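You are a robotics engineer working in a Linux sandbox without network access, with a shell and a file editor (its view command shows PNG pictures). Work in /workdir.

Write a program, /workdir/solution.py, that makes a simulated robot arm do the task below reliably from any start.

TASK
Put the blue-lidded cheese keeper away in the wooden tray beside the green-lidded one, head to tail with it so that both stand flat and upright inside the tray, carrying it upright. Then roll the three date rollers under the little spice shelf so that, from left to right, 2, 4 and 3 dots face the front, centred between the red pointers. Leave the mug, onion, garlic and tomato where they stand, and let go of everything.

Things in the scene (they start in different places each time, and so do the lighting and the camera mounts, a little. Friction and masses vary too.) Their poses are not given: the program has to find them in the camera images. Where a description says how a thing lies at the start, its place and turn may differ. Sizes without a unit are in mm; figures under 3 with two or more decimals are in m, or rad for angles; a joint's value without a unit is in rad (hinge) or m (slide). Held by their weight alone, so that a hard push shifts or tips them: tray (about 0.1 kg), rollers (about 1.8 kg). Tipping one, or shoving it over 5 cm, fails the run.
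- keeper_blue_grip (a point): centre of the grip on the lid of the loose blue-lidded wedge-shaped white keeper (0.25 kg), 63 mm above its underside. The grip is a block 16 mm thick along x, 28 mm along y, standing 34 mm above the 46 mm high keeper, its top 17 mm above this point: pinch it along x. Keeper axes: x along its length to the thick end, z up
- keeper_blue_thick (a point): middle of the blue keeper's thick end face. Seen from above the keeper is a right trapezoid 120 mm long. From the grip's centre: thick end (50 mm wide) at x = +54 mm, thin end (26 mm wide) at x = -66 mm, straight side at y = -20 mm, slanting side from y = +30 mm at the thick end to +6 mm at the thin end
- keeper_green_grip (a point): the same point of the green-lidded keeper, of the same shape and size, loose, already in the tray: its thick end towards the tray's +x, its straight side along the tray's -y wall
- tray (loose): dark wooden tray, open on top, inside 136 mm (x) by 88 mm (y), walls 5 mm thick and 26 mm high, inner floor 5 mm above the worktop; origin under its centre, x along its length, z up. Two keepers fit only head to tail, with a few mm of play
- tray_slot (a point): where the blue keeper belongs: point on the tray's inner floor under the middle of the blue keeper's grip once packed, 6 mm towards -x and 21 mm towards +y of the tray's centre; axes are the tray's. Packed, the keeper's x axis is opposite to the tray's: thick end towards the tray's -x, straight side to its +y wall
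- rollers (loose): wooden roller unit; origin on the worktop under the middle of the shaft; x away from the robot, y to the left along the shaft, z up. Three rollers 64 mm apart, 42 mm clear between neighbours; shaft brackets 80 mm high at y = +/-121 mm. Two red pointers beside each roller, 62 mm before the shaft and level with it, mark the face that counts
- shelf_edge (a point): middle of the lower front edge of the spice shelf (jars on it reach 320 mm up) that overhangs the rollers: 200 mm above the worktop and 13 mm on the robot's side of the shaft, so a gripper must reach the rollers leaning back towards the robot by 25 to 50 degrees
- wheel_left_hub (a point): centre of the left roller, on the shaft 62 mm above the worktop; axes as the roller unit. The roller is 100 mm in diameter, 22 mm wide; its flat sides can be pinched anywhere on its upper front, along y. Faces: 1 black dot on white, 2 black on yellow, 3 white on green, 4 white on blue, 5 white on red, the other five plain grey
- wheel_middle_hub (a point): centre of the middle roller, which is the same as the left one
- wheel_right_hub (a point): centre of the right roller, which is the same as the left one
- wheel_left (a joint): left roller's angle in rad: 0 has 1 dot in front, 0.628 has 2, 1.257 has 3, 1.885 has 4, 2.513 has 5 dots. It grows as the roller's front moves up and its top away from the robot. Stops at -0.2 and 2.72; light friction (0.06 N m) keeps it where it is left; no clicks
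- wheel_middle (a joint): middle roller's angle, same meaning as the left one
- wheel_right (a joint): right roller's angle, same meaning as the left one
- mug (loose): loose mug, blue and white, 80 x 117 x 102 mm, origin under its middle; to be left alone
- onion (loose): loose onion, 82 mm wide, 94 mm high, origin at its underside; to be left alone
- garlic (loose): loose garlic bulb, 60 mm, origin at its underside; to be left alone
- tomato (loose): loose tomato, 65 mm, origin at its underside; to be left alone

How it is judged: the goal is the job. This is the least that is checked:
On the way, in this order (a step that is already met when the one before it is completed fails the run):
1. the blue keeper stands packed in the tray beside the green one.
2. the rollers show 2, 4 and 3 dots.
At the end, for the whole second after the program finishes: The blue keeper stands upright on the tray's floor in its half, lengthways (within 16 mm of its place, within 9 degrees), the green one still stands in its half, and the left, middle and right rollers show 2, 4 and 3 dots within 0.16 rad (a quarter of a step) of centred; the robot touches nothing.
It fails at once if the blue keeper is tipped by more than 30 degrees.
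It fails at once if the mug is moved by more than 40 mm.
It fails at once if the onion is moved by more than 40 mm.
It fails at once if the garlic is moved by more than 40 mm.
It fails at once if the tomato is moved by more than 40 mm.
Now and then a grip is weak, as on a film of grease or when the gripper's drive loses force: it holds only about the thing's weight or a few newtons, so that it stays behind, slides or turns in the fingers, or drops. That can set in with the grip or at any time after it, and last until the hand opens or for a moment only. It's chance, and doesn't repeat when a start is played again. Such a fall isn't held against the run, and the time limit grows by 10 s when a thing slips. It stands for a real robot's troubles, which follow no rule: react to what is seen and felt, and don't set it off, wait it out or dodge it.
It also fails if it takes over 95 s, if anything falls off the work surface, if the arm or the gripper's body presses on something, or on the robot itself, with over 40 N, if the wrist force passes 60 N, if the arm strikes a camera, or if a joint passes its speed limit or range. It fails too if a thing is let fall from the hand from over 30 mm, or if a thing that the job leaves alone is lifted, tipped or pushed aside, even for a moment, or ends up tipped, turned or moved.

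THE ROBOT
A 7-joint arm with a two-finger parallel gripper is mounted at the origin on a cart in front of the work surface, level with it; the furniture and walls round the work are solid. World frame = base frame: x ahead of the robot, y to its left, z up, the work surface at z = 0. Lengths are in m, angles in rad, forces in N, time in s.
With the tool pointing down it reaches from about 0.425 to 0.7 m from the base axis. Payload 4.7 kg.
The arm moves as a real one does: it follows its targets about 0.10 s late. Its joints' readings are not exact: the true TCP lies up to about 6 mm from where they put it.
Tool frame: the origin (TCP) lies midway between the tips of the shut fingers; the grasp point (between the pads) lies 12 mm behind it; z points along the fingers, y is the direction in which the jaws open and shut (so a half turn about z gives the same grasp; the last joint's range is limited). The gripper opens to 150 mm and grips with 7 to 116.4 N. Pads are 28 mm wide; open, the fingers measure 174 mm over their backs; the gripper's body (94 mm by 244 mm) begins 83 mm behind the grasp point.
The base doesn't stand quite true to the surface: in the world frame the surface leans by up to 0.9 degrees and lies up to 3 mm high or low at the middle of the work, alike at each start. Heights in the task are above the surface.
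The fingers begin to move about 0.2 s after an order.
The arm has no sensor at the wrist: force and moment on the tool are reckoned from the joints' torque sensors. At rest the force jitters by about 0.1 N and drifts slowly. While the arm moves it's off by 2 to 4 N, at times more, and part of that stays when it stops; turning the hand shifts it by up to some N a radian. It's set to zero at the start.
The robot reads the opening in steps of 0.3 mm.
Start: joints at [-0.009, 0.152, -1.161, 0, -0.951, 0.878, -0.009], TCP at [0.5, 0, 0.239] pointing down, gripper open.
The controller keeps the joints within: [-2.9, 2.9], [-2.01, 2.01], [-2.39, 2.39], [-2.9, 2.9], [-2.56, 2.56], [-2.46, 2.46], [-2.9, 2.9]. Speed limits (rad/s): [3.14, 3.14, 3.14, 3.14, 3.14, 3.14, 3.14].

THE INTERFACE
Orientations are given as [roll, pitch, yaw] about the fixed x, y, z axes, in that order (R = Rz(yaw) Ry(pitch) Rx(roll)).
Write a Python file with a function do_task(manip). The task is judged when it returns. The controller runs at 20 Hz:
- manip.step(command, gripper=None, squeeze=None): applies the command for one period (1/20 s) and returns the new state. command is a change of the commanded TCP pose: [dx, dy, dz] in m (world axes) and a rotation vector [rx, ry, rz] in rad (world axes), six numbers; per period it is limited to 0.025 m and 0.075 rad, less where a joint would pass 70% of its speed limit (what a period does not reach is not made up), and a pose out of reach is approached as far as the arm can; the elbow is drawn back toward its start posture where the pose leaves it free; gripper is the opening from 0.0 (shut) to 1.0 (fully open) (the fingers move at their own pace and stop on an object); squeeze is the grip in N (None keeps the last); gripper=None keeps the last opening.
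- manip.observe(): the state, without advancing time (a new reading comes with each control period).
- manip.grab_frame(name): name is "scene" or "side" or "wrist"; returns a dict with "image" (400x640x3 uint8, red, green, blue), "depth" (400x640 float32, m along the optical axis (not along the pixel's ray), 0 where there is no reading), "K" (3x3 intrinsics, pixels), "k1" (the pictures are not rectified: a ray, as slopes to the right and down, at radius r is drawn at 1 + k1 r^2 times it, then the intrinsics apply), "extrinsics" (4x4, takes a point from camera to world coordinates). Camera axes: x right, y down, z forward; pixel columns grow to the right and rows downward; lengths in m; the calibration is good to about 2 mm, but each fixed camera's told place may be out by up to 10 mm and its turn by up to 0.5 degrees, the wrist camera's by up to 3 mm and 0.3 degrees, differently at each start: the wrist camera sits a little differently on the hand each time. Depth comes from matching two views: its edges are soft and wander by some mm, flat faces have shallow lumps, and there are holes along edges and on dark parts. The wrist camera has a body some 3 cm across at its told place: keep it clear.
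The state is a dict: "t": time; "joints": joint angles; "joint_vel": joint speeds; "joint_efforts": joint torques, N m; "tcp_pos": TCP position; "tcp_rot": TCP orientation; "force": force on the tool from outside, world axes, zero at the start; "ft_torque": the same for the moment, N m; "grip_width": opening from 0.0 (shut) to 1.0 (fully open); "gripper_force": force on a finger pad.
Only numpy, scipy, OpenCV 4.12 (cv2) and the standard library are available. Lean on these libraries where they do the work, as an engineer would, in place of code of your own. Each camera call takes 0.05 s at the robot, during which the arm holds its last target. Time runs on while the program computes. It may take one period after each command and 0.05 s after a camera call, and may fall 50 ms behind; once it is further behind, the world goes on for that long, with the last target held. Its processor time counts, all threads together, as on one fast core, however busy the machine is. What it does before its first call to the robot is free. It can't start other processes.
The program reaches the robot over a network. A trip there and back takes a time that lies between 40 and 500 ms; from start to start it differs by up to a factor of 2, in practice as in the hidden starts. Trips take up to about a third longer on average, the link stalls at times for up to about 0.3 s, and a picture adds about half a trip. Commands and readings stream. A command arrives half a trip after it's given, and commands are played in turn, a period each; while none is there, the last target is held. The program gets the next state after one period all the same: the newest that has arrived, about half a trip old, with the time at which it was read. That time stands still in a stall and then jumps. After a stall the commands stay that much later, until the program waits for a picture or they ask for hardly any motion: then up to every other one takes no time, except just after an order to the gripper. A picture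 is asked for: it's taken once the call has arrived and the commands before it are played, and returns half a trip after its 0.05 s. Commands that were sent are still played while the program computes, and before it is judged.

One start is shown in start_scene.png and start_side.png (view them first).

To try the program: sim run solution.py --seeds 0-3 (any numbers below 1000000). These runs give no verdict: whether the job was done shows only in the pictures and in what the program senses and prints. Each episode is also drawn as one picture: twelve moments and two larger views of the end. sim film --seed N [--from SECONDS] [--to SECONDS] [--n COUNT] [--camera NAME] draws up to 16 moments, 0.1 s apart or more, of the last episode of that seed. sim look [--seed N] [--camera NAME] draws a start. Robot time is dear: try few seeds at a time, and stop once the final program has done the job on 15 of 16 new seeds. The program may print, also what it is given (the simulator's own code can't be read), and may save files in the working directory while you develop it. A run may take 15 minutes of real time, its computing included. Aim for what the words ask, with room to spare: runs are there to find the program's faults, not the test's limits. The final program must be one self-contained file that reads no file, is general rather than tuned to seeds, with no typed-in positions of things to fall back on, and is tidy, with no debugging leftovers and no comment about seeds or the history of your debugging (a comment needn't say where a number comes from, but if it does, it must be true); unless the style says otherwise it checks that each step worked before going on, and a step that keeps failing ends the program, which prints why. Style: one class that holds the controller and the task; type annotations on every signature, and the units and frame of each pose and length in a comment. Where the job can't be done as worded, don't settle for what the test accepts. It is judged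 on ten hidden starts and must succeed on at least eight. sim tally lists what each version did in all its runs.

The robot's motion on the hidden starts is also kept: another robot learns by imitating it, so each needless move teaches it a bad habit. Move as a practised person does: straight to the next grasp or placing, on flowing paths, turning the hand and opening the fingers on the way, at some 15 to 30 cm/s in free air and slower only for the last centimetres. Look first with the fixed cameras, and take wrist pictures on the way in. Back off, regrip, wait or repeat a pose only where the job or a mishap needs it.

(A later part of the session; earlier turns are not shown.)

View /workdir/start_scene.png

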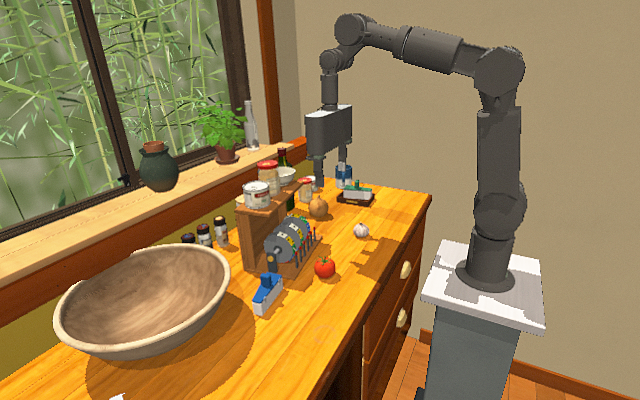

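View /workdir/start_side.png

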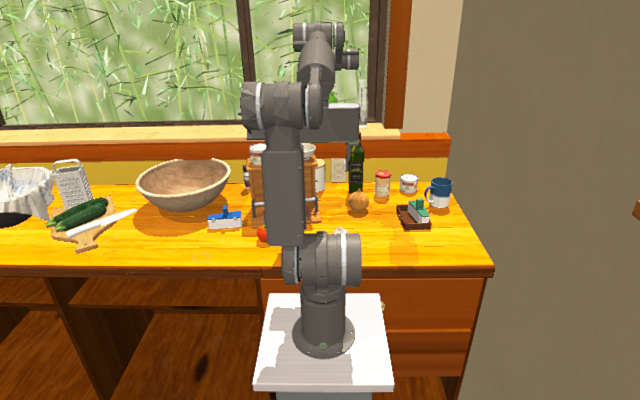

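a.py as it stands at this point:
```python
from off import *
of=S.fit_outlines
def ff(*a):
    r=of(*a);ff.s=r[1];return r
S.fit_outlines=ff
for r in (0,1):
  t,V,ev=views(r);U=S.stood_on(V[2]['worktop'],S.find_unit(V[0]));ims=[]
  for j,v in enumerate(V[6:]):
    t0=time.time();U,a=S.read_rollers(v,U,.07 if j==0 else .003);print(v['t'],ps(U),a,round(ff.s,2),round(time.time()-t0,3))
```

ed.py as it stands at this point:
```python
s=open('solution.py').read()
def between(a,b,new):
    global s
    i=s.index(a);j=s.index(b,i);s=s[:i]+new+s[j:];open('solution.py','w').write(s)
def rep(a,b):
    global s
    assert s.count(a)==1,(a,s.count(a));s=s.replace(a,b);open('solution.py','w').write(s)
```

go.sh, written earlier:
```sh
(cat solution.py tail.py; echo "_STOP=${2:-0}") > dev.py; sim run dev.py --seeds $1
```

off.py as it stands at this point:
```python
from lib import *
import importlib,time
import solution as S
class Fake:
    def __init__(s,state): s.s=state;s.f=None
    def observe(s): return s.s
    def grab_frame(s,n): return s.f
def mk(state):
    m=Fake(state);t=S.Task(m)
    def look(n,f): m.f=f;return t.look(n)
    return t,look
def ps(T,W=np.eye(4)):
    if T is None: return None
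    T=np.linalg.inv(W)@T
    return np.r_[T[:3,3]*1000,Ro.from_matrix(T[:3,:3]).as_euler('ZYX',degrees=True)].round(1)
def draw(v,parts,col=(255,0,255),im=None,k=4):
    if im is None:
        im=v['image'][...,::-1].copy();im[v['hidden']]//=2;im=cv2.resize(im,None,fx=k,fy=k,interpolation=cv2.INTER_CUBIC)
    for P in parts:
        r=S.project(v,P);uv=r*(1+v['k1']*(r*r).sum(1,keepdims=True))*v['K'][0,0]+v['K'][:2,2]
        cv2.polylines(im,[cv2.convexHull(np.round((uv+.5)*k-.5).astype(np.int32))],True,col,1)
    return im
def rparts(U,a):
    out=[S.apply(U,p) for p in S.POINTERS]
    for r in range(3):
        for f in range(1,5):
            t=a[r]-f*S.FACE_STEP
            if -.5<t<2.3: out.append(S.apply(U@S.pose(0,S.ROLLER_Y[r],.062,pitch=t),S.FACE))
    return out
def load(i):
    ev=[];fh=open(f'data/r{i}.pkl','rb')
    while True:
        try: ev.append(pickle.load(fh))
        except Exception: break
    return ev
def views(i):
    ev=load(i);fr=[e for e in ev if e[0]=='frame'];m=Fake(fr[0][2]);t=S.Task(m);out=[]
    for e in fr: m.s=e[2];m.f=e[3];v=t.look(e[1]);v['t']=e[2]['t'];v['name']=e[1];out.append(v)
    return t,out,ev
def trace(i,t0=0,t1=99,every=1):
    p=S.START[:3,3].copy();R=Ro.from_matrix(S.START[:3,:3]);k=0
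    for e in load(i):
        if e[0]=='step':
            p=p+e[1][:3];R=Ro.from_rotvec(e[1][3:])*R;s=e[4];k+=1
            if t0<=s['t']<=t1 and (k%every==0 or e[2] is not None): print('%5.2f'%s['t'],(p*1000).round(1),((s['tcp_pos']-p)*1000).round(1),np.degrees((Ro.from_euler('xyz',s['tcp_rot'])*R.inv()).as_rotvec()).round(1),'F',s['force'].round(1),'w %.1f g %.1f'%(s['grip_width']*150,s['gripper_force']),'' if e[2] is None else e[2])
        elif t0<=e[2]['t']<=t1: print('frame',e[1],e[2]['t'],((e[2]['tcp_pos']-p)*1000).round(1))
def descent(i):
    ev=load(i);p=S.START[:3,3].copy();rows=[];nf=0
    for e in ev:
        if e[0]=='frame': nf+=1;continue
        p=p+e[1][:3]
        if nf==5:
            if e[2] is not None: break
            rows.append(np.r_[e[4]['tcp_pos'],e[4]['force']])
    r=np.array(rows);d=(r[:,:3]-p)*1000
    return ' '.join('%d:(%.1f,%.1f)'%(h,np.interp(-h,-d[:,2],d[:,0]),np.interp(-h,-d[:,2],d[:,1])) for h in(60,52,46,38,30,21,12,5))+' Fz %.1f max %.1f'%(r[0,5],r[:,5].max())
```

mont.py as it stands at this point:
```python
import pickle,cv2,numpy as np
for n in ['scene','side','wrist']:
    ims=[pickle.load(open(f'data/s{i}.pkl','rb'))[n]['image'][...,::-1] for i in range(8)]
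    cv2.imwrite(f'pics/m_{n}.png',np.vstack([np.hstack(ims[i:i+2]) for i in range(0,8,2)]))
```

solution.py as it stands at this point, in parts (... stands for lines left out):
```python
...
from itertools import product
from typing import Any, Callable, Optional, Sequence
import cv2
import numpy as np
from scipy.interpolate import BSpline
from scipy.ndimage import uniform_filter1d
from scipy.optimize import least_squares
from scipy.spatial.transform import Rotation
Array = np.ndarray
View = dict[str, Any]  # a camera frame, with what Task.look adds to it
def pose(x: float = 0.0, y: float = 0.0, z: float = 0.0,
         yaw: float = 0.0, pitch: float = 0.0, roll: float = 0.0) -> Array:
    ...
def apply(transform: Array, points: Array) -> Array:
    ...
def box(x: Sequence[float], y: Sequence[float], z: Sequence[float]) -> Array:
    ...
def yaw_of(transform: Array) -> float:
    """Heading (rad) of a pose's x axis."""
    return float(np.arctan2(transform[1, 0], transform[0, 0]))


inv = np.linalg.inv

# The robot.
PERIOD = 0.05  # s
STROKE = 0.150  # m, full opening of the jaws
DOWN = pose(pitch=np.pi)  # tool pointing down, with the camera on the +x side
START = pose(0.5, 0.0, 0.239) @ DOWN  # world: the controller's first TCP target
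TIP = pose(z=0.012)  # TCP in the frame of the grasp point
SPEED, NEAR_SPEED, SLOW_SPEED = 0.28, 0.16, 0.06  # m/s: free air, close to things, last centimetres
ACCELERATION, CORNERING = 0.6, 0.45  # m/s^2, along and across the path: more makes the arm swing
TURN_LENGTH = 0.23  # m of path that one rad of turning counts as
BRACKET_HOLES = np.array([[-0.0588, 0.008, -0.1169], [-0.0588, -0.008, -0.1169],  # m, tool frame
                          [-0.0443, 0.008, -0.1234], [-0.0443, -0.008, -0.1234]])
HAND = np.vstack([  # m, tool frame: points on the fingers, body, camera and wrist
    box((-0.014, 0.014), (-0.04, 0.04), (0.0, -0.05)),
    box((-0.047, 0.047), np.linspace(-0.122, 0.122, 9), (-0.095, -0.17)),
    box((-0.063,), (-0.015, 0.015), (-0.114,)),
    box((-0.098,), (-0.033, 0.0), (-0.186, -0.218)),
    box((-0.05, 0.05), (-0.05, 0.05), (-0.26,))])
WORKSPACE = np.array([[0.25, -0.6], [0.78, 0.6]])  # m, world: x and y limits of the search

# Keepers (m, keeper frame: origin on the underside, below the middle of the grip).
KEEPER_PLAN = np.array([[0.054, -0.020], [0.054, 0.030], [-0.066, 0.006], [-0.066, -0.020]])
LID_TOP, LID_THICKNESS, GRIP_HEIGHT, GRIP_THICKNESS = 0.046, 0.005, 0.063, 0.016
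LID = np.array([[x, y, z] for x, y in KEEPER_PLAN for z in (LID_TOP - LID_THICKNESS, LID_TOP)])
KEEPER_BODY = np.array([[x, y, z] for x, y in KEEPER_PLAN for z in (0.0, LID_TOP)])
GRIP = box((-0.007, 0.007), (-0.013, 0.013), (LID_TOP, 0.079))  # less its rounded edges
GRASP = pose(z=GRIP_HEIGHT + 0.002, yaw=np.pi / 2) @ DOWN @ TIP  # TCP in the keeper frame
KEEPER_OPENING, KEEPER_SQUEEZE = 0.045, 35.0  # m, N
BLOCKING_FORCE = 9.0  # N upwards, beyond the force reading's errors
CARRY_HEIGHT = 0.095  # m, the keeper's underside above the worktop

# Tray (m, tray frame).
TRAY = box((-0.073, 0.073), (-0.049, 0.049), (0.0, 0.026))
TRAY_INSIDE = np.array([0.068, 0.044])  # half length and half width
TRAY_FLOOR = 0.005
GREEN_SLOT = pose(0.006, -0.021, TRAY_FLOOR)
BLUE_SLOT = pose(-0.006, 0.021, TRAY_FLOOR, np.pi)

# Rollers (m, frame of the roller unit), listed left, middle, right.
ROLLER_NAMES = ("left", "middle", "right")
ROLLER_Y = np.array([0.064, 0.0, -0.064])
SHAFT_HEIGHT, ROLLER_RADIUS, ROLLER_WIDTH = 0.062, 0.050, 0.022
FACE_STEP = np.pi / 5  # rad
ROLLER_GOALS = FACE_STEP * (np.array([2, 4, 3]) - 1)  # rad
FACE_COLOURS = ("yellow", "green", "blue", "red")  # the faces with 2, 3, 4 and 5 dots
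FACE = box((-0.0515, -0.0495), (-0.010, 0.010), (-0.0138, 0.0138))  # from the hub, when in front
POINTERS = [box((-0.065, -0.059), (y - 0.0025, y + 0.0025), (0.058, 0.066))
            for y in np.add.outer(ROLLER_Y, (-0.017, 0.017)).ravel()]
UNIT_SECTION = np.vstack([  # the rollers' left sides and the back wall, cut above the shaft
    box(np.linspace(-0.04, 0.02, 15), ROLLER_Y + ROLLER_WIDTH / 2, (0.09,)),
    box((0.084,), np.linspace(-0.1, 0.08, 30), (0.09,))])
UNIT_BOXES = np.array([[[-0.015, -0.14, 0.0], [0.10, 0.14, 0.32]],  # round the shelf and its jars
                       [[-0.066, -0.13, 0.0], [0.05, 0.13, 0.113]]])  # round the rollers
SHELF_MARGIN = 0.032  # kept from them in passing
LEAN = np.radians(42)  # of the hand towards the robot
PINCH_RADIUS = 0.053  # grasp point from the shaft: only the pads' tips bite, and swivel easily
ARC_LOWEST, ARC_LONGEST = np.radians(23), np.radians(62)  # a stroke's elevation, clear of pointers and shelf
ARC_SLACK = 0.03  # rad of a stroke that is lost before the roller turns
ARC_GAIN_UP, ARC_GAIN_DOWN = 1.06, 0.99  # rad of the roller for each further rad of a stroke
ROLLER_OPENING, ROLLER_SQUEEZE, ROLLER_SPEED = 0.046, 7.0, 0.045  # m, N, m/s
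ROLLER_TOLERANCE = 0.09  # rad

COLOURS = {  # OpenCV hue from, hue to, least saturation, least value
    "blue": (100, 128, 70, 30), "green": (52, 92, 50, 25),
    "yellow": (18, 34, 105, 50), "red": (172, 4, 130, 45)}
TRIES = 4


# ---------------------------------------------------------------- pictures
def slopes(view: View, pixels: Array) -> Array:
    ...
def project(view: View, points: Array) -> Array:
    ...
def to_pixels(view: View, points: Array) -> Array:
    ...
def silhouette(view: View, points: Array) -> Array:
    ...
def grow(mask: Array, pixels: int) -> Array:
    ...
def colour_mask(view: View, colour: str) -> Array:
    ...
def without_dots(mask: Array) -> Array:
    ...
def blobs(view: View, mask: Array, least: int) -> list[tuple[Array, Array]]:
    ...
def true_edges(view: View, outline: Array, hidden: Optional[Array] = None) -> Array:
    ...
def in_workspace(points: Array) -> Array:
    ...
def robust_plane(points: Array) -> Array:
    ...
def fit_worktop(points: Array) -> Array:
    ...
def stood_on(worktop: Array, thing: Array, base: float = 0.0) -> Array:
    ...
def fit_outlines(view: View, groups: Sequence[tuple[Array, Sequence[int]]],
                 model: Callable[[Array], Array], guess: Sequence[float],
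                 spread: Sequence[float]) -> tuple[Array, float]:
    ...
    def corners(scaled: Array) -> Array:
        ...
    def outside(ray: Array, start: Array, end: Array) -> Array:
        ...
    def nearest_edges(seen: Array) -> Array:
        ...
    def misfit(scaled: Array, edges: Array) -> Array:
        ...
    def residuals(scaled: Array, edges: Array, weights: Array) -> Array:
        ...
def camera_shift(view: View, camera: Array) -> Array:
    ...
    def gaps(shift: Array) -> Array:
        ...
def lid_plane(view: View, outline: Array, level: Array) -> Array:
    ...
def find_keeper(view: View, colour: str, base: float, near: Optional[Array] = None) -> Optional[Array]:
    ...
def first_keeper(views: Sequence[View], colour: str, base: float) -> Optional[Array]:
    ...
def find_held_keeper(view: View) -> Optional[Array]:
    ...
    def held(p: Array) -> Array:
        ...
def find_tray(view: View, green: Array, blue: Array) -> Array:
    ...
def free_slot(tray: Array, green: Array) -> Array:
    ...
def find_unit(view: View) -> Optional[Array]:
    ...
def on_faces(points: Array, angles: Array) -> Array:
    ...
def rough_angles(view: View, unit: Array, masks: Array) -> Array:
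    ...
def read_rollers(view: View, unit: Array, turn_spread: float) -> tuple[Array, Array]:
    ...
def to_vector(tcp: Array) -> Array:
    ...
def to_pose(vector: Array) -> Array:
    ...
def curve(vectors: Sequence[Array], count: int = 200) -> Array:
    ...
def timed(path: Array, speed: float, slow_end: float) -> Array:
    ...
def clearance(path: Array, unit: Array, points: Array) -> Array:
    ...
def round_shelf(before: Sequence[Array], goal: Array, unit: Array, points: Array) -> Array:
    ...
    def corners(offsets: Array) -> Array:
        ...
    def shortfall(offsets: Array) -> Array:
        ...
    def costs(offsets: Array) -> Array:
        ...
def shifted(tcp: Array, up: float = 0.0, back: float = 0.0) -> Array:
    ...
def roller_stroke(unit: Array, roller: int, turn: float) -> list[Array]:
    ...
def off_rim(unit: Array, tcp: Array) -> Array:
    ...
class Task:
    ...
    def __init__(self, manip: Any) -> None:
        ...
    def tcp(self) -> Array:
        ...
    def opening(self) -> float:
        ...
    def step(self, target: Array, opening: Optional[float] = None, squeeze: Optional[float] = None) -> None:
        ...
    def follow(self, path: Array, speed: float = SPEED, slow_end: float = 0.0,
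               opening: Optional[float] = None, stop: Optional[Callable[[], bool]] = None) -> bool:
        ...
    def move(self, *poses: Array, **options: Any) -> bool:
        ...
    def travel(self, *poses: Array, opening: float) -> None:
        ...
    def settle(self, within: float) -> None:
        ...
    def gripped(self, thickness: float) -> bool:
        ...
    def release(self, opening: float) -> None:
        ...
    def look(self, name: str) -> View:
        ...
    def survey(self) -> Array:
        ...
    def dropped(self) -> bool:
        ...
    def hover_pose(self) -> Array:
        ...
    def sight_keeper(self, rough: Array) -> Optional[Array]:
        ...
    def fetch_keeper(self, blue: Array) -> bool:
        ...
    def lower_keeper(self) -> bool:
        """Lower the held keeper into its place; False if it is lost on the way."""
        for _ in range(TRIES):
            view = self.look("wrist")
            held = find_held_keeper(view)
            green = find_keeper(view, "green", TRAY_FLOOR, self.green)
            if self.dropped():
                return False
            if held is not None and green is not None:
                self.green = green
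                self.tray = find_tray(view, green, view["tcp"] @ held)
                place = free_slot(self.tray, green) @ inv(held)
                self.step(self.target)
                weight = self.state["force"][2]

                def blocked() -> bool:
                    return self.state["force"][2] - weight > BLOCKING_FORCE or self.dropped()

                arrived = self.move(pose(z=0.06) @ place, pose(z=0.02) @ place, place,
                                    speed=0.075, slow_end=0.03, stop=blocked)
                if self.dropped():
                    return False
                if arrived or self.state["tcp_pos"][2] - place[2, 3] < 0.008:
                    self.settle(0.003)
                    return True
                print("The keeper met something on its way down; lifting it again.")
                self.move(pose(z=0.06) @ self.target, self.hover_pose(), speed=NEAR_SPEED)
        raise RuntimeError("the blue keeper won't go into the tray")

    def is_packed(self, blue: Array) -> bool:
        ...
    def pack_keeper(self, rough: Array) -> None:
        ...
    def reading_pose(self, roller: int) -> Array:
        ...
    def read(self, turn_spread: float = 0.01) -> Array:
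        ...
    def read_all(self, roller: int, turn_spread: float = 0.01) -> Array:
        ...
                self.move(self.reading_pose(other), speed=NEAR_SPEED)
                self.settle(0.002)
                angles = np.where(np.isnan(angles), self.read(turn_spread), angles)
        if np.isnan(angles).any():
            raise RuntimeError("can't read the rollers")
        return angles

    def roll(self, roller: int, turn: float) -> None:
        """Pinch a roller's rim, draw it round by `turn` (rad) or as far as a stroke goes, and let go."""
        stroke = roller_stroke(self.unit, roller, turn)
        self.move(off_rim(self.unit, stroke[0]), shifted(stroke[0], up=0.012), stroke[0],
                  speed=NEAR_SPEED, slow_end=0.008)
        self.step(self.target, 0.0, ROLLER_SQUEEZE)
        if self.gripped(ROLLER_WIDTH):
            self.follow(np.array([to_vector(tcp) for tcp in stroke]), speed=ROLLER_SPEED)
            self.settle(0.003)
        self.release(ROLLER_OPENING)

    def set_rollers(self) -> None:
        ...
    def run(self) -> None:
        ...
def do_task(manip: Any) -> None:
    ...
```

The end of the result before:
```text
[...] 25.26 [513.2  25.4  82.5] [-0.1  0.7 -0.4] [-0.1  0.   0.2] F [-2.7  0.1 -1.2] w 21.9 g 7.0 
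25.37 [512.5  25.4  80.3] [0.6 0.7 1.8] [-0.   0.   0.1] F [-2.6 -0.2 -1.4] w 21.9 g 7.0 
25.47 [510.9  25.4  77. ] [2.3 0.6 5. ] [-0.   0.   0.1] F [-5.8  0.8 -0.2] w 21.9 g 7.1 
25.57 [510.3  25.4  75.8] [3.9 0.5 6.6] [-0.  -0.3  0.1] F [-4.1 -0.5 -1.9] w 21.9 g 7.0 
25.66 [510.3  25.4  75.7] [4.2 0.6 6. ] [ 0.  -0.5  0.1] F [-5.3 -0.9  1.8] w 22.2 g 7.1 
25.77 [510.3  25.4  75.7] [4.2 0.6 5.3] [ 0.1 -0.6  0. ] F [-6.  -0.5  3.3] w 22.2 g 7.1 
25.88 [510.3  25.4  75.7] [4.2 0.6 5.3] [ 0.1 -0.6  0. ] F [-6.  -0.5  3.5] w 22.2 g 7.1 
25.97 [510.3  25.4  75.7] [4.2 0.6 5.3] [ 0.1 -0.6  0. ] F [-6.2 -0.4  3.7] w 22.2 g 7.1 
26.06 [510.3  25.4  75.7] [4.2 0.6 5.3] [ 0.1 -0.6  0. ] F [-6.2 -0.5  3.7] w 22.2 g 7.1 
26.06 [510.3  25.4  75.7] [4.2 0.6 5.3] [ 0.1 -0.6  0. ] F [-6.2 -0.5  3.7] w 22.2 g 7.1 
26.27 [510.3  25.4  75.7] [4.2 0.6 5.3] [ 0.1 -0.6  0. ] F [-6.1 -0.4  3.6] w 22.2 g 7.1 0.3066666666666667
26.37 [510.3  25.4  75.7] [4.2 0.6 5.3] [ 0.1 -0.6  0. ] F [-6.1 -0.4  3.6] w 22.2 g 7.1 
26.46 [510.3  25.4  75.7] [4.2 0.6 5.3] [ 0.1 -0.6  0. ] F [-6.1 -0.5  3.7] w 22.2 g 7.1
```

```bash
cd /workdir; cat > a.py <<'E'
from off import *
for r in range(4):
  t,V,ev=views(r);U0=S.stood_on(V[2]['worktop'],S.find_unit(V[0]))
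  out={}
  for mode in 'ABC':
    U=U0;o=[]
    for j,v in enumerate(V[6:]):
        v=dict(v)
        if mode!='A':
            P=v['points'][::5,::5][v['depth'][::5,::5]>0];L=S.apply(S.inv(U),P);P=P[(abs(L[:,0])>.12)|(abs(L[:,1])>.15)]
            v['worktop']=S.fit_worktop(P)
            if mode=='C':
                if j==0: W=v['worktop']
                v['worktop']=W
        U,a=S.read_rollers(v,U,.07 if j==0 else .01);o.append('%s %s'%(ps(U)[:3],(a-S.ROLLER_GOALS).round(3)))
    out[mode]=o
  for row in zip(*out.values()): print(' | '.join('%-46s'%x for x in row))
  print()
E
python3 a.py
```

```text
[612.  182.9   0.9] [ 0.769 -0.519  0.881]     | [612.  182.9   0.9] [ 0.769 -0.519  0.881]     | [612.  182.9   0.9] [ 0.769 -0.519  0.881]    
[611.4 181.6   2.7] [0.775   nan 0.002]        | [611.4 181.6   2.7] [0.775   nan 0.003]        | [611.3 181.8   1.5] [0.783   nan 0.008]       
[612.5 181.    4.6] [   nan  0.011 -0.017]     | [612.6 181.    4.6] [   nan  0.011 -0.017]     | [611.7 180.7   1.7] [  nan 0.042 0.009]       
[611.1 181.7   3.5] [ 0.024  0.027 -0.013]     | [611.1 181.7   3.5] [ 0.024  0.027 -0.013]     | [611.4 181.4   1.8] [0.027 0.037 0.001]       

[546.4 133.9  -0.3] [ 0.884 -0.975  0.586]     | [546.4 133.9  -0.3] [ 0.885 -0.975  0.586]     | [546.4 133.9  -0.3] [ 0.885 -0.975  0.586]    
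[547.  132.3   1. ] [0.893   nan 0.021]        | [547.  132.3   1. ] [0.894   nan 0.021]        | [547.  132.5   0.1] [0.901   nan 0.026]       
[547.3 131.2   2. ] [  nan 0.012 0.03 ]        | [547.3 131.2   2. ] [  nan 0.013 0.03 ]        | [546.2 131.   -0.5] [  nan 0.047 0.062]       
[546.4 131.9   1.4] [0.014 0.034 0.029]        | [546.4 131.9   1.4] [0.014 0.034 0.029]        | [546.6 131.6  -0.2] [0.017 0.045 0.046]       

[621.4  27.2   0.4] [ 0.903 -0.822  0.72 ]     | [621.4  27.2   0.4] [ 0.903 -0.822  0.72 ]     | [621.4  27.2   0.4] [ 0.903 -0.822  0.72 ]    
[621.9  26.3   1.8] [ 0.91     nan -0.024]     | [621.9  26.3   1.8] [ 0.91     nan -0.024]     | [621.7  26.5   0.9] [ 0.924    nan -0.018]    
[621.6  26.4   3.1] [   nan  0.006 -0.012]     | [621.6  26.4   3.1] [   nan  0.006 -0.011]     | [620.3  26.5   0.8] [  nan 0.043 0.023]       
[621.3  27.1   2.5] [-0.024  0.017 -0.03 ]     | [621.3  27.1   2.5] [-0.023  0.017 -0.03 ]     | [621.4  26.8   1.1] [-0.021  0.026 -0.017]    

[549.6  93.2   0.1] [ 0.7   -0.891  0.765]     | [549.6  93.2   0.1] [ 0.7   -0.891  0.765]     | [549.6  93.2   0.1] [ 0.7   -0.891  0.765]    
[549.2  90.3   1.5] [0.687   nan 0.123]        | [549.2  90.3   1.5] [0.688   nan 0.123]        | [549.   90.6   0.6] [0.704   nan 0.128]       
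[551.3  89.2   2. ] [  nan   nan 0.112]        | [551.3  89.2   2. ] [  nan   nan 0.112]        | [551.5  89.2   0.8] [  nan   nan 0.116]       
[552.8  88.4   1.9] [   nan -0.891  0.09 ]     | [552.8  88.4   1.9] [  nan -0.89  0.09]        | [553.   88.4   0.6] [   nan -0.888  0.094]    
[556.7  86.4   3.4] [   nan -0.074  0.059]     | [556.7  86.4   3.4] [   nan -0.074  0.059]     | [556.3  86.1   1.1] [   nan -0.052  0.082]    
[553.9  87.1   1.9] [ 0.031 -0.017  0.088]     | [553.9  87.1   1.9] [ 0.031 -0.017  0.088]     | [554.   87.    0.6] [ 0.033 -0.01   0.099]
```

```bash
cd /workdir; python3 - <<'E'
from ed import *
rep('''            self.settle(0.003)
        self.release(ROLLER_OPENING)
''','''            self.finish_stroke(stroke[-1][:3, 3] - stroke[-2][:3, 3])
        self.release(ROLLER_OPENING)
''')
rep('''    def roll(self''','''    def finish_stroke(self, heading: Array) -> None:
        """Press on along `heading` (world) until the TCP is at its target: under load the arm yields."""
        goal, heading = self.target, heading / np.linalg.norm(heading)
        for extra in np.r_[np.zeros(4), np.arange(0.001, 0.011, 0.001), np.full(4, 0.01)]:  # m
            if (goal[:3, 3] - self.state["tcp_pos"]) @ heading < 0.003:
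                break
            self.step(pose(*extra * heading) @ goal)
        self.step(goal)

    def roll(self''')
rep("place = free_slot(self.tray, green) @ inv(held)","place = free_slot(self.tray, green) @ pose(z=0.0005) @ inv(held)")
E
cat >> tail.py <<'E'
_fs=Task.finish_stroke
def _fs2(s,h):
    t=s.state['t'];g=s.target[:3,3];_fs(s,h);print('     finish %.2f s short %.1f'%(s.state['t']-t,(g-s.state['tcp_pos'])@h/np.linalg.norm(h)*1000))
Task.finish_stroke=_fs2
E
rm data/r*.pkl; sh go.sh 8-13
```

```text
seed 8: ran (29.22 s, 0.34 s of it while the program computed)
  peaks (forces smoothed over 0.04 s; joint_speed as a share of its limit): {'wrist_N': 10.56, 'joint_speed': 0.37}
  printed:
    rec 0
    held [-0.6  0.   0.4 -0.   0.   0.1]
    t 11.8 packed [ 1.6  0.5  0.1 -0.4 -0.   0. ] green [  2.8 -22.2   5.   -0.2   0.    0. ]
      t 14.1 read [ 0.701 -0.886  0.767] [-15.4   0.3   0.8]
         finish 0.61 s short 2.8
      t 19.3 read [ 0.672    nan -0.072] [-1.5 -3.9 -1.5]
         finish 0.30 s short 1.7
      t 23.6 read [   nan -0.051 -0.066] [ 2.5 -2.2  0.4]
         finish 0.26 s short 2.9
      t 27.8 read [-0.002 -0.015 -0.063] [-1.8  0.5  0.9]
seed 9: ran (28.89 s, 0.41 s of it while the program computed)
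  peaks (forces smoothed over 0.04 s; joint_speed as a share of its limit): {'wrist_N': 9.58, 'joint_speed': 0.57}
  printed:
    rec 3
    held [-0.5 -1.1  1.5 -0.   0.  -0. ]
    t 11.6 packed [0.9 1.2 0.1 0.1 0.  0. ] green [  2.2 -22.7   5.    0.1   0.    0. ]
      t 13.7 read [ 0.866 -0.85   0.837] [ 3.6 -9.1 -0.2]
         finish 0.25 s short 2.5
      t 18.9 read [0.877   nan 0.011] [-1.7 -1.1 -0.3]
         finish 0.19 s short 1.0
      t 23.1 read [   nan -0.041  0.016] [ 1.2 -2.2 -0.2]
         finish 0.31 s short 2.8
      t 27.5 read [ 0.052 -0.036  0.016] [-1.5 -0.6  0.4]
seed 10: ran (27.56 s, 0.42 s of it while the program computed)
  peaks (forces smoothed over 0.04 s; joint_speed as a share of its limit): {'wrist_N': 9.48, 'joint_speed': 0.32}
  printed:
    rec 2
    held [-0.6 -0.2  0.9 -0.   0.  -0.2]
    t 10.8 packed [ 0.8 -0.2 -0.   0.   0.   0. ] green [  5.5 -21.7   5.    0.    0.    0. ]
      t 13.0 read [ 0.953 -0.924  0.862] [  0.1 -11.3  -0.3]
         finish 0.26 s short 2.5
      t 17.9 read [0.945   nan 0.007] [-0.3 -2.3 -0.5]
         finish 0.10 s short 1.0
      t 22.0 read [   nan -0.035  0.002] [ 0.8 -0.7 -0.3]
         finish 0.20 s short 1.6
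      t 26.2 read [ 0.025 -0.014  0.004] [-2.6  1.4  1. ]
seed 11: ran (28.77 s, 0.3 s of it while the program computed)
  peaks (forces smoothed over 0.04 s; joint_speed as a share of its limit): {'wrist_N': 9.56, 'joint_speed': 0.29}
  printed:
    rec 1
    held [0.2 1.2 1.5 0.  0.  0.2]
    t 12.1 packed [ 1.2  0.1  0.2 -0.3  0.   0. ] green [  9.3 -22.4   5.    0.    0.    0. ]
      t 14.3 read [ 0.89  -0.671  0.739] [ 0.1 -5.2 -1.9]
         finish 0.41 s short 2.1
      t 19.5 read [ 0.896    nan -0.062] [ 1.  -1.7 -0.3]
         finish 0.10 s short 0.7
      t 23.3 read [   nan  0.007 -0.047] [-0.5 -0.9 -0.3]
         finish 0.21 s short 2.6
      t 27.4 read [-0.026  0.031 -0.042] [-1.   0.4  0.7]
seed 12: ran (27.16 s, 0.53 s of it while the program computed)
  peaks (forces smoothed over 0.04 s; joint_speed as a share of its limit): {'wrist_N': 9.99, 'joint_speed': 0.33}
  printed:
    rec 4
    held [-0.7  0.2  1.5  0.   0.   0.1]
    t 10.7 packed [ 0.6  0.4  0.  -0.4  0.   0. ] green [  8.3 -22.3   5.   -0.4   0.   -0. ]
      t 13.1 read [ 0.72  -0.776  0.94 ] [-8.6 -1.5 -0.5]
         finish 0.19 s short 2.3
      t 18.2 read [0.735   nan 0.032] [-1.5 -1.8 -0.7]
         finish 0.04 s short 1.3
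      t 22.0 read [  nan 0.    0.025] [ 1.5 -0.6 -0.4]
         finish 0.16 s short 1.7
      t 25.8 read [0.027 0.019 0.022] [-1.8  0.8  0.5]
seed 13: ran (10.27 s, 0.2 s of it while the program computed)
  peaks (forces smoothed over 0.04 s; joint_speed as a share of its limit): {'wrist_N': 12.86, 'joint_speed': 0.27}
  printed:
    rec 5
    held [-0.2 -0.6  1.  -0.   0.  -0.3]
    held [-0.2 -0.3  1.  -0.   0.  -0.1]
    held [-0.2 -0.5  1.   0.   0.  -0.2]
    held [-0.2 -0.5  1.  -0.   0.  -0.3]
    Stopped: the blue keeper won't go into the tray
seed 8 drawn, picture: /workdir/pics/film_31_8.png
seed 9 drawn, picture: /workdir/pics/film_31_9.png
seed 10 drawn, picture: /workdir/pics/film_31_10.png
seed 11 drawn, picture: /workdir/pics/film_31_11.png
seed 12 drawn, picture: /workdir/pics/film_31_12.png
seed 13 drawn, picture: /workdir/pics/film_31_13.png
6 run
```

```bash
cd /workdir; cat > a.py <<'E'
from off import *
t,V,ev=views(5)
for v in V[:5]: print(v['name'],ps(S.find_keeper(v,'green',.005)))
v=V[4];im=v['image'][...,::-1].copy();m=S.colour_mask(v,'green');im2=im.copy();im2[m]=(255,0,255);im2[v['hidden']]//=2
cv2.imwrite('pics/a.png',cv2.resize(np.hstack([im[50:280,150:450],im2[50:280,150:450]]),None,fx=2.5,fy=2.5))
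for o,p in S.blobs(v,m,40): print(len(o),len(S.true_edges(v,o)),np.median(p,0))
E
python3 a.py
```

View /workdir/pics/a.png

```text
scene [ 442.1 -290.6    5.6   -7.7   -0.3    0.7]
side [ 444.  -291.1   -1.3  -14.2    0.1    0.5]
wrist [ 445.5 -295.4    5.4  -15.     0.1    0.3]
wrist None
wrist None
576 576 [ 0.4404 -0.2937  0.0505]
```

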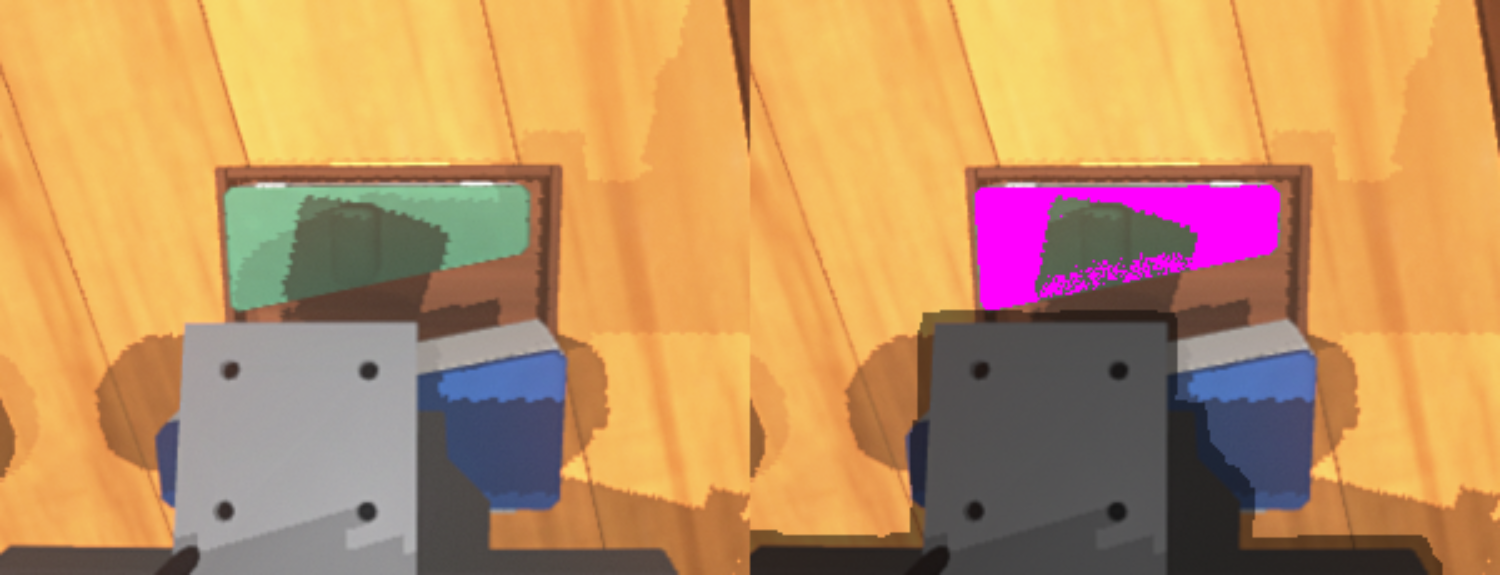

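```bash
cd /workdir; mkdir -p data/keep; for i in 0 1 2 3 4 5; do mv data/r$i.pkl data/keep/a$i.pkl; done
sed -i "s|fh=open(f'data/r{i}.pkl','rb')|fh=open(i if isinstance(i,str) else f'data/r{i}.pkl','rb')|" off.py
python3 - <<'E'
from ed import *
rep('"blue": (100, 128, 70, 30), "green": (52, 92, 50, 25),','"blue": (98, 142, 48, 30), "green": (35, 92, 36, 25),')
rep('"yellow": (18, 34, 105, 50)','"yellow": (18, 34, 95, 50)')
E
cat > stress.py <<'E'
from off import *
import glob,sys
from multiprocessing import Pool
MODS={'plain':lambda x:x,'veil':lambda x:x+[22,10,6],'dim':lambda x:x*.6,'warm':lambda x:x*[1.08,1,.85],'cool':lambda x:x*[.88,1,1.12],'bright':lambda x:x*1.25}
def one(fn):
    fr=[e for e in load(fn) if e[0]=='frame'];ref={};out=[]
    for mod,f in MODS.items():
        m=Fake(fr[0][2]);t=S.Task(m);V=[]
        for e in fr: m.s=e[2];m.f=dict(e[3],image=np.clip(f(e[3]['image'].astype(float)),0,255).astype(np.uint8));V.append(t.look(e[1]))
        r={'shift':t.camera_shift*1000}
        r['b_scene']=ps(S.find_keeper(V[0],'blue',0));r['b_any']=ps(S.first_keeper(V[:3],'blue',0));r['g_any']=ps(S.first_keeper(V[2::-1],'green',.005))
        r['b']=ps(S.find_keeper(V[3],'blue',0));h=S.find_held_keeper(V[4]);r['held']=None if h is None else ps(S.GRASP@h)
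        g=S.find_keeper(V[4],'green',.005);r['g']=ps(g)
        if g is not None and h is not None:
            T=S.find_tray(V[4],g,V[4]['tcp']@h);r['slot']=ps(S.free_slot(T,g));r['tray_fit']=np.array([10.*np.allclose(T,g@S.inv(S.GREEN_SLOT))])
        if len(V)>8:
            r['packed']=ps(S.find_keeper(V[5],'blue',.005));U=S.stood_on(V[2]['worktop'],S.find_unit(V[0]))
            for j,v in enumerate(V[6:]):
                U,a=S.read_rollers(v,U,.07 if j==0 else .01);r[f'r{j}']=np.nan_to_num(a,nan=9)*30;r[f'U{j}']=ps(U)[:3]/1.5
        if mod=='plain':
            ref=r;out+=[f'{fn} plain {k} None' for k,x in r.items() if x is None]
            if r.get('tray_fit',[0])[0]: out.append(f'{fn} tray fallback')
        else:
            for k,x in r.items():
                y=ref.get(k)
                if y is None: continue
                if x is None: out.append(f'{fn} {mod} {k} None')
                elif abs(x-y)[:4].max()>(12 if '_any' in k or 'scene' in k else 1.0): out.append(f'{fn} {mod} {k} {(x-y).round(1)}')
    return out
if __name__=='__main__':
    for o in Pool(4).map(one,sorted(glob.glob(sys.argv[1]))):
        for l in o: print(l)
E
OMP_NUM_THREADS=1 python3 stress.py 'data/keep/*.pkl'
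```

```text
data/keep/a0.pkl cool r0 [230.1 240.1 209.2]
data/keep/a0.pkl cool U0 [10.3 -0.2  0.5]
data/keep/a0.pkl cool r1 [231.1   0.  234.2]
data/keep/a0.pkl cool U1 [11.5  2.5  0.1]
data/keep/a0.pkl cool r2 [  0.  215.  234.3]
data/keep/a0.pkl cool U2 [9.6 3.9 0.1]
data/keep/a0.pkl cool r3 [251.3 213.8 234.2]
data/keep/a0.pkl cool U3 [10.9  3.5  0.4]
data/keep/a1.pkl cool held None
data/keep/a1.pkl cool r0 [224.5 233.6  -1.7]
data/keep/a1.pkl cool U0 [ 2.3 -0.7 -0.3]
data/keep/a1.pkl cool r1 [224.2   0.  233.9]
data/keep/a1.pkl cool U1 [2.  0.4 0.1]
data/keep/a1.pkl cool r2 [  0.  213.2 233.7]
data/keep/a1.pkl cool U2 [2.3 1.  0.1]
data/keep/a1.pkl cool r3 [251.9 212.5 233.5]
data/keep/a1.pkl cool U3 [2.9 0.5 0.1]
data/keep/a2.pkl cool r0 [222.6 241.2 206.4]
data/keep/a2.pkl cool U0 [0.8 7.5 0.5]
data/keep/a2.pkl cool r1 [222.7   0.  232.1]
data/keep/a2.pkl cool U1 [1.2 9.  0.3]
data/keep/a2.pkl cool r2 [  0.  214.5 232.2]
data/keep/a2.pkl cool U2 [0.6 9.5 0.1]
data/keep/a2.pkl cool r3 [250.4 213.7 232.1]
data/keep/a2.pkl cool U3 [2.3 8.4 0.4]
data/keep/a3.pkl veil r3 [249.3  -0.4  -0.1]
data/keep/a3.pkl warm held None
data/keep/a3.pkl cool g_any [ -5.8 -18.5  15.8  -0.6   0.2  -0.5]
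data/keep/a3.pkl cool held [ 0.8 -1.6  0.  -0.   0.   0. ]
data/keep/a3.pkl cool r3 [-1.9 -0.2 -0. ]
data/keep/a4.pkl cool b_scene None
data/keep/a4.pkl cool b_any [ 188.6 -186.6   -4.4  186.5   -1.    -0.9]
data/keep/a4.pkl cool held None
data/keep/a4.pkl cool r0 [229.4 236.5 203.8]
data/keep/a4.pkl cool U0 [6.  1.1 0. ]
data/keep/a4.pkl cool r1 [229.2   0.  231.3]
data/keep/a4.pkl cool U1 [6.8 2.3 0.1]
data/keep/a4.pkl cool r2 [  0.  213.4 231.5]
data/keep/a4.pkl cool U2 [5.9 2.6 0.1]
data/keep/a4.pkl cool r3 [250.3 212.8 231.5]
data/keep/a4.pkl cool U3 [7.  2.1 0.1]
data/keep/a4.pkl bright r1 [229.2   0.  231.3]
data/keep/a4.pkl bright U1 [0.7 1.1 0.2]
data/keep/a5.pkl cool held None
```

```bash
cd /workdir; sed -i 's/"blue": (98, 142, 48, 30)/"blue": (98, 142, 62, 30)/' solution.py; cat > a.py <<'E'
from off import *
from stress import MODS
import glob
for i in range(8):
    im=pickle.load(open(f'data/s{i}.pkl','rb'))['wrist']['image'];print(im[210:240,250:280].reshape(-1,3).mean(0).round(),im[330:390,380:560].reshape(-1,3).mean(0).round(),end=' ')
print()
ims=[]
for fn in sorted(glob.glob('data/keep/*.pkl')):
    t,V,ev=views(fn);print([(v['image'][210:240,250:280].reshape(-1,3).mean(0).round().astype(int).tolist()) for v in V[2:8]], V[4]['hsv'][225,360])
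of=S.fit_outlines
def ff(*a):
    r=of(*a);ff.s=r;ff.a=a;return r
S.fit_outlines=ff
def show(fn,mod,k,fun):
    fr=[e for e in load(fn) if e[0]=='frame'];m=Fake(fr[0][2]);t=S.Task(m);V=[]
    for e in fr: m.s=e[2];m.f=dict(e[3],image=np.clip(MODS[mod](e[3]['image'].astype(float)),0,255).astype(np.uint8));V.append(t.look(e[1]))
    v=V[k];print(fun(V,v),ff.s);im=draw(v,[],k=4)
    for r,_ in ff.a[1]:
        uv=r*(1+v['k1']*(r*r).sum(1,keepdims=True))*v['K'][0,0]+v['K'][:2,2]
        for q in uv: cv2.circle(im,tuple(np.round((q+.5)*4-.5).astype(int)),1,(255,255,0),-1)
    return im
a=show('data/keep/a3.pkl','warm',4,lambda V,v:S.find_held_keeper(v))[500:1100,700:2000]
b=show('data/keep/a3.pkl','veil',9,lambda V,v:S.read_rollers(v,S.read_rollers(V[8],S.find_unit(V[0]),.07)[0],.01)[1])[300:900,700:2000]
cv2.imwrite('pics/a.png',np.vstack([a,b]))
E
python3 a.py
```

View /workdir/pics/a.png

```text
[203. 203. 205.] [57. 55. 53.] [225. 218. 213.] [66. 60. 57.] [222. 220. 220.] [59. 57. 55.] [228. 226. 225.] [53. 50. 48.] [212. 208. 207.] [48. 45. 44.] [177. 172. 168.] [50. 47. 45.] [210. 209. 211.] [47. 45. 44.] [223. 220. 221.] [47. 45. 44.] 
[[235, 228, 221], [231, 223, 216], [207, 195, 187], [182, 172, 165], [233, 233, 239], [234, 234, 238]] [107 146 108]
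[[237, 234, 235], [231, 227, 227], [186, 181, 182], [183, 178, 180], [229, 225, 227], [236, 233, 234]] [108 156 226]
[[145, 141, 137], [141, 137, 133], [169, 165, 161], [146, 142, 138], [224, 220, 214], [233, 229, 223]] [108 149 113]
[[233, 230, 230], [233, 230, 230], [234, 232, 231], [232, 230, 230], [236, 234, 233], [238, 236, 236]] [116  89 114]
[[236, 236, 238], [159, 159, 162], [166, 166, 169], [168, 168, 171], [241, 240, 241], [239, 239, 240]] [108 153 123]
[[182, 180, 181], [182, 179, 180], [166, 164, 166], [166, 164, 166], [166, 164, 166], [167, 165, 166]] [117  91 107]
Traceback (most recent call last):
  File "/workdir/a.py", line 22, in <module>
    a=show('data/keep/a3.pkl','warm',4,lambda V,v:S.find_held_keeper(v))[500:1100,700:2000]
      ~~~~^^^^^^^^^^^^^^^^^^^^^^^^^^^^^^^^^^^^^^^^^^^^^^^^^^^^^^^^^^^^^^
  File "/workdir/a.py", line 17, in show
    v=V[k];print(fun(V,v),ff.s);im=draw(v,[],k=4)
                          ^^^^
AttributeError: 'function' object has no attribute 's'
```

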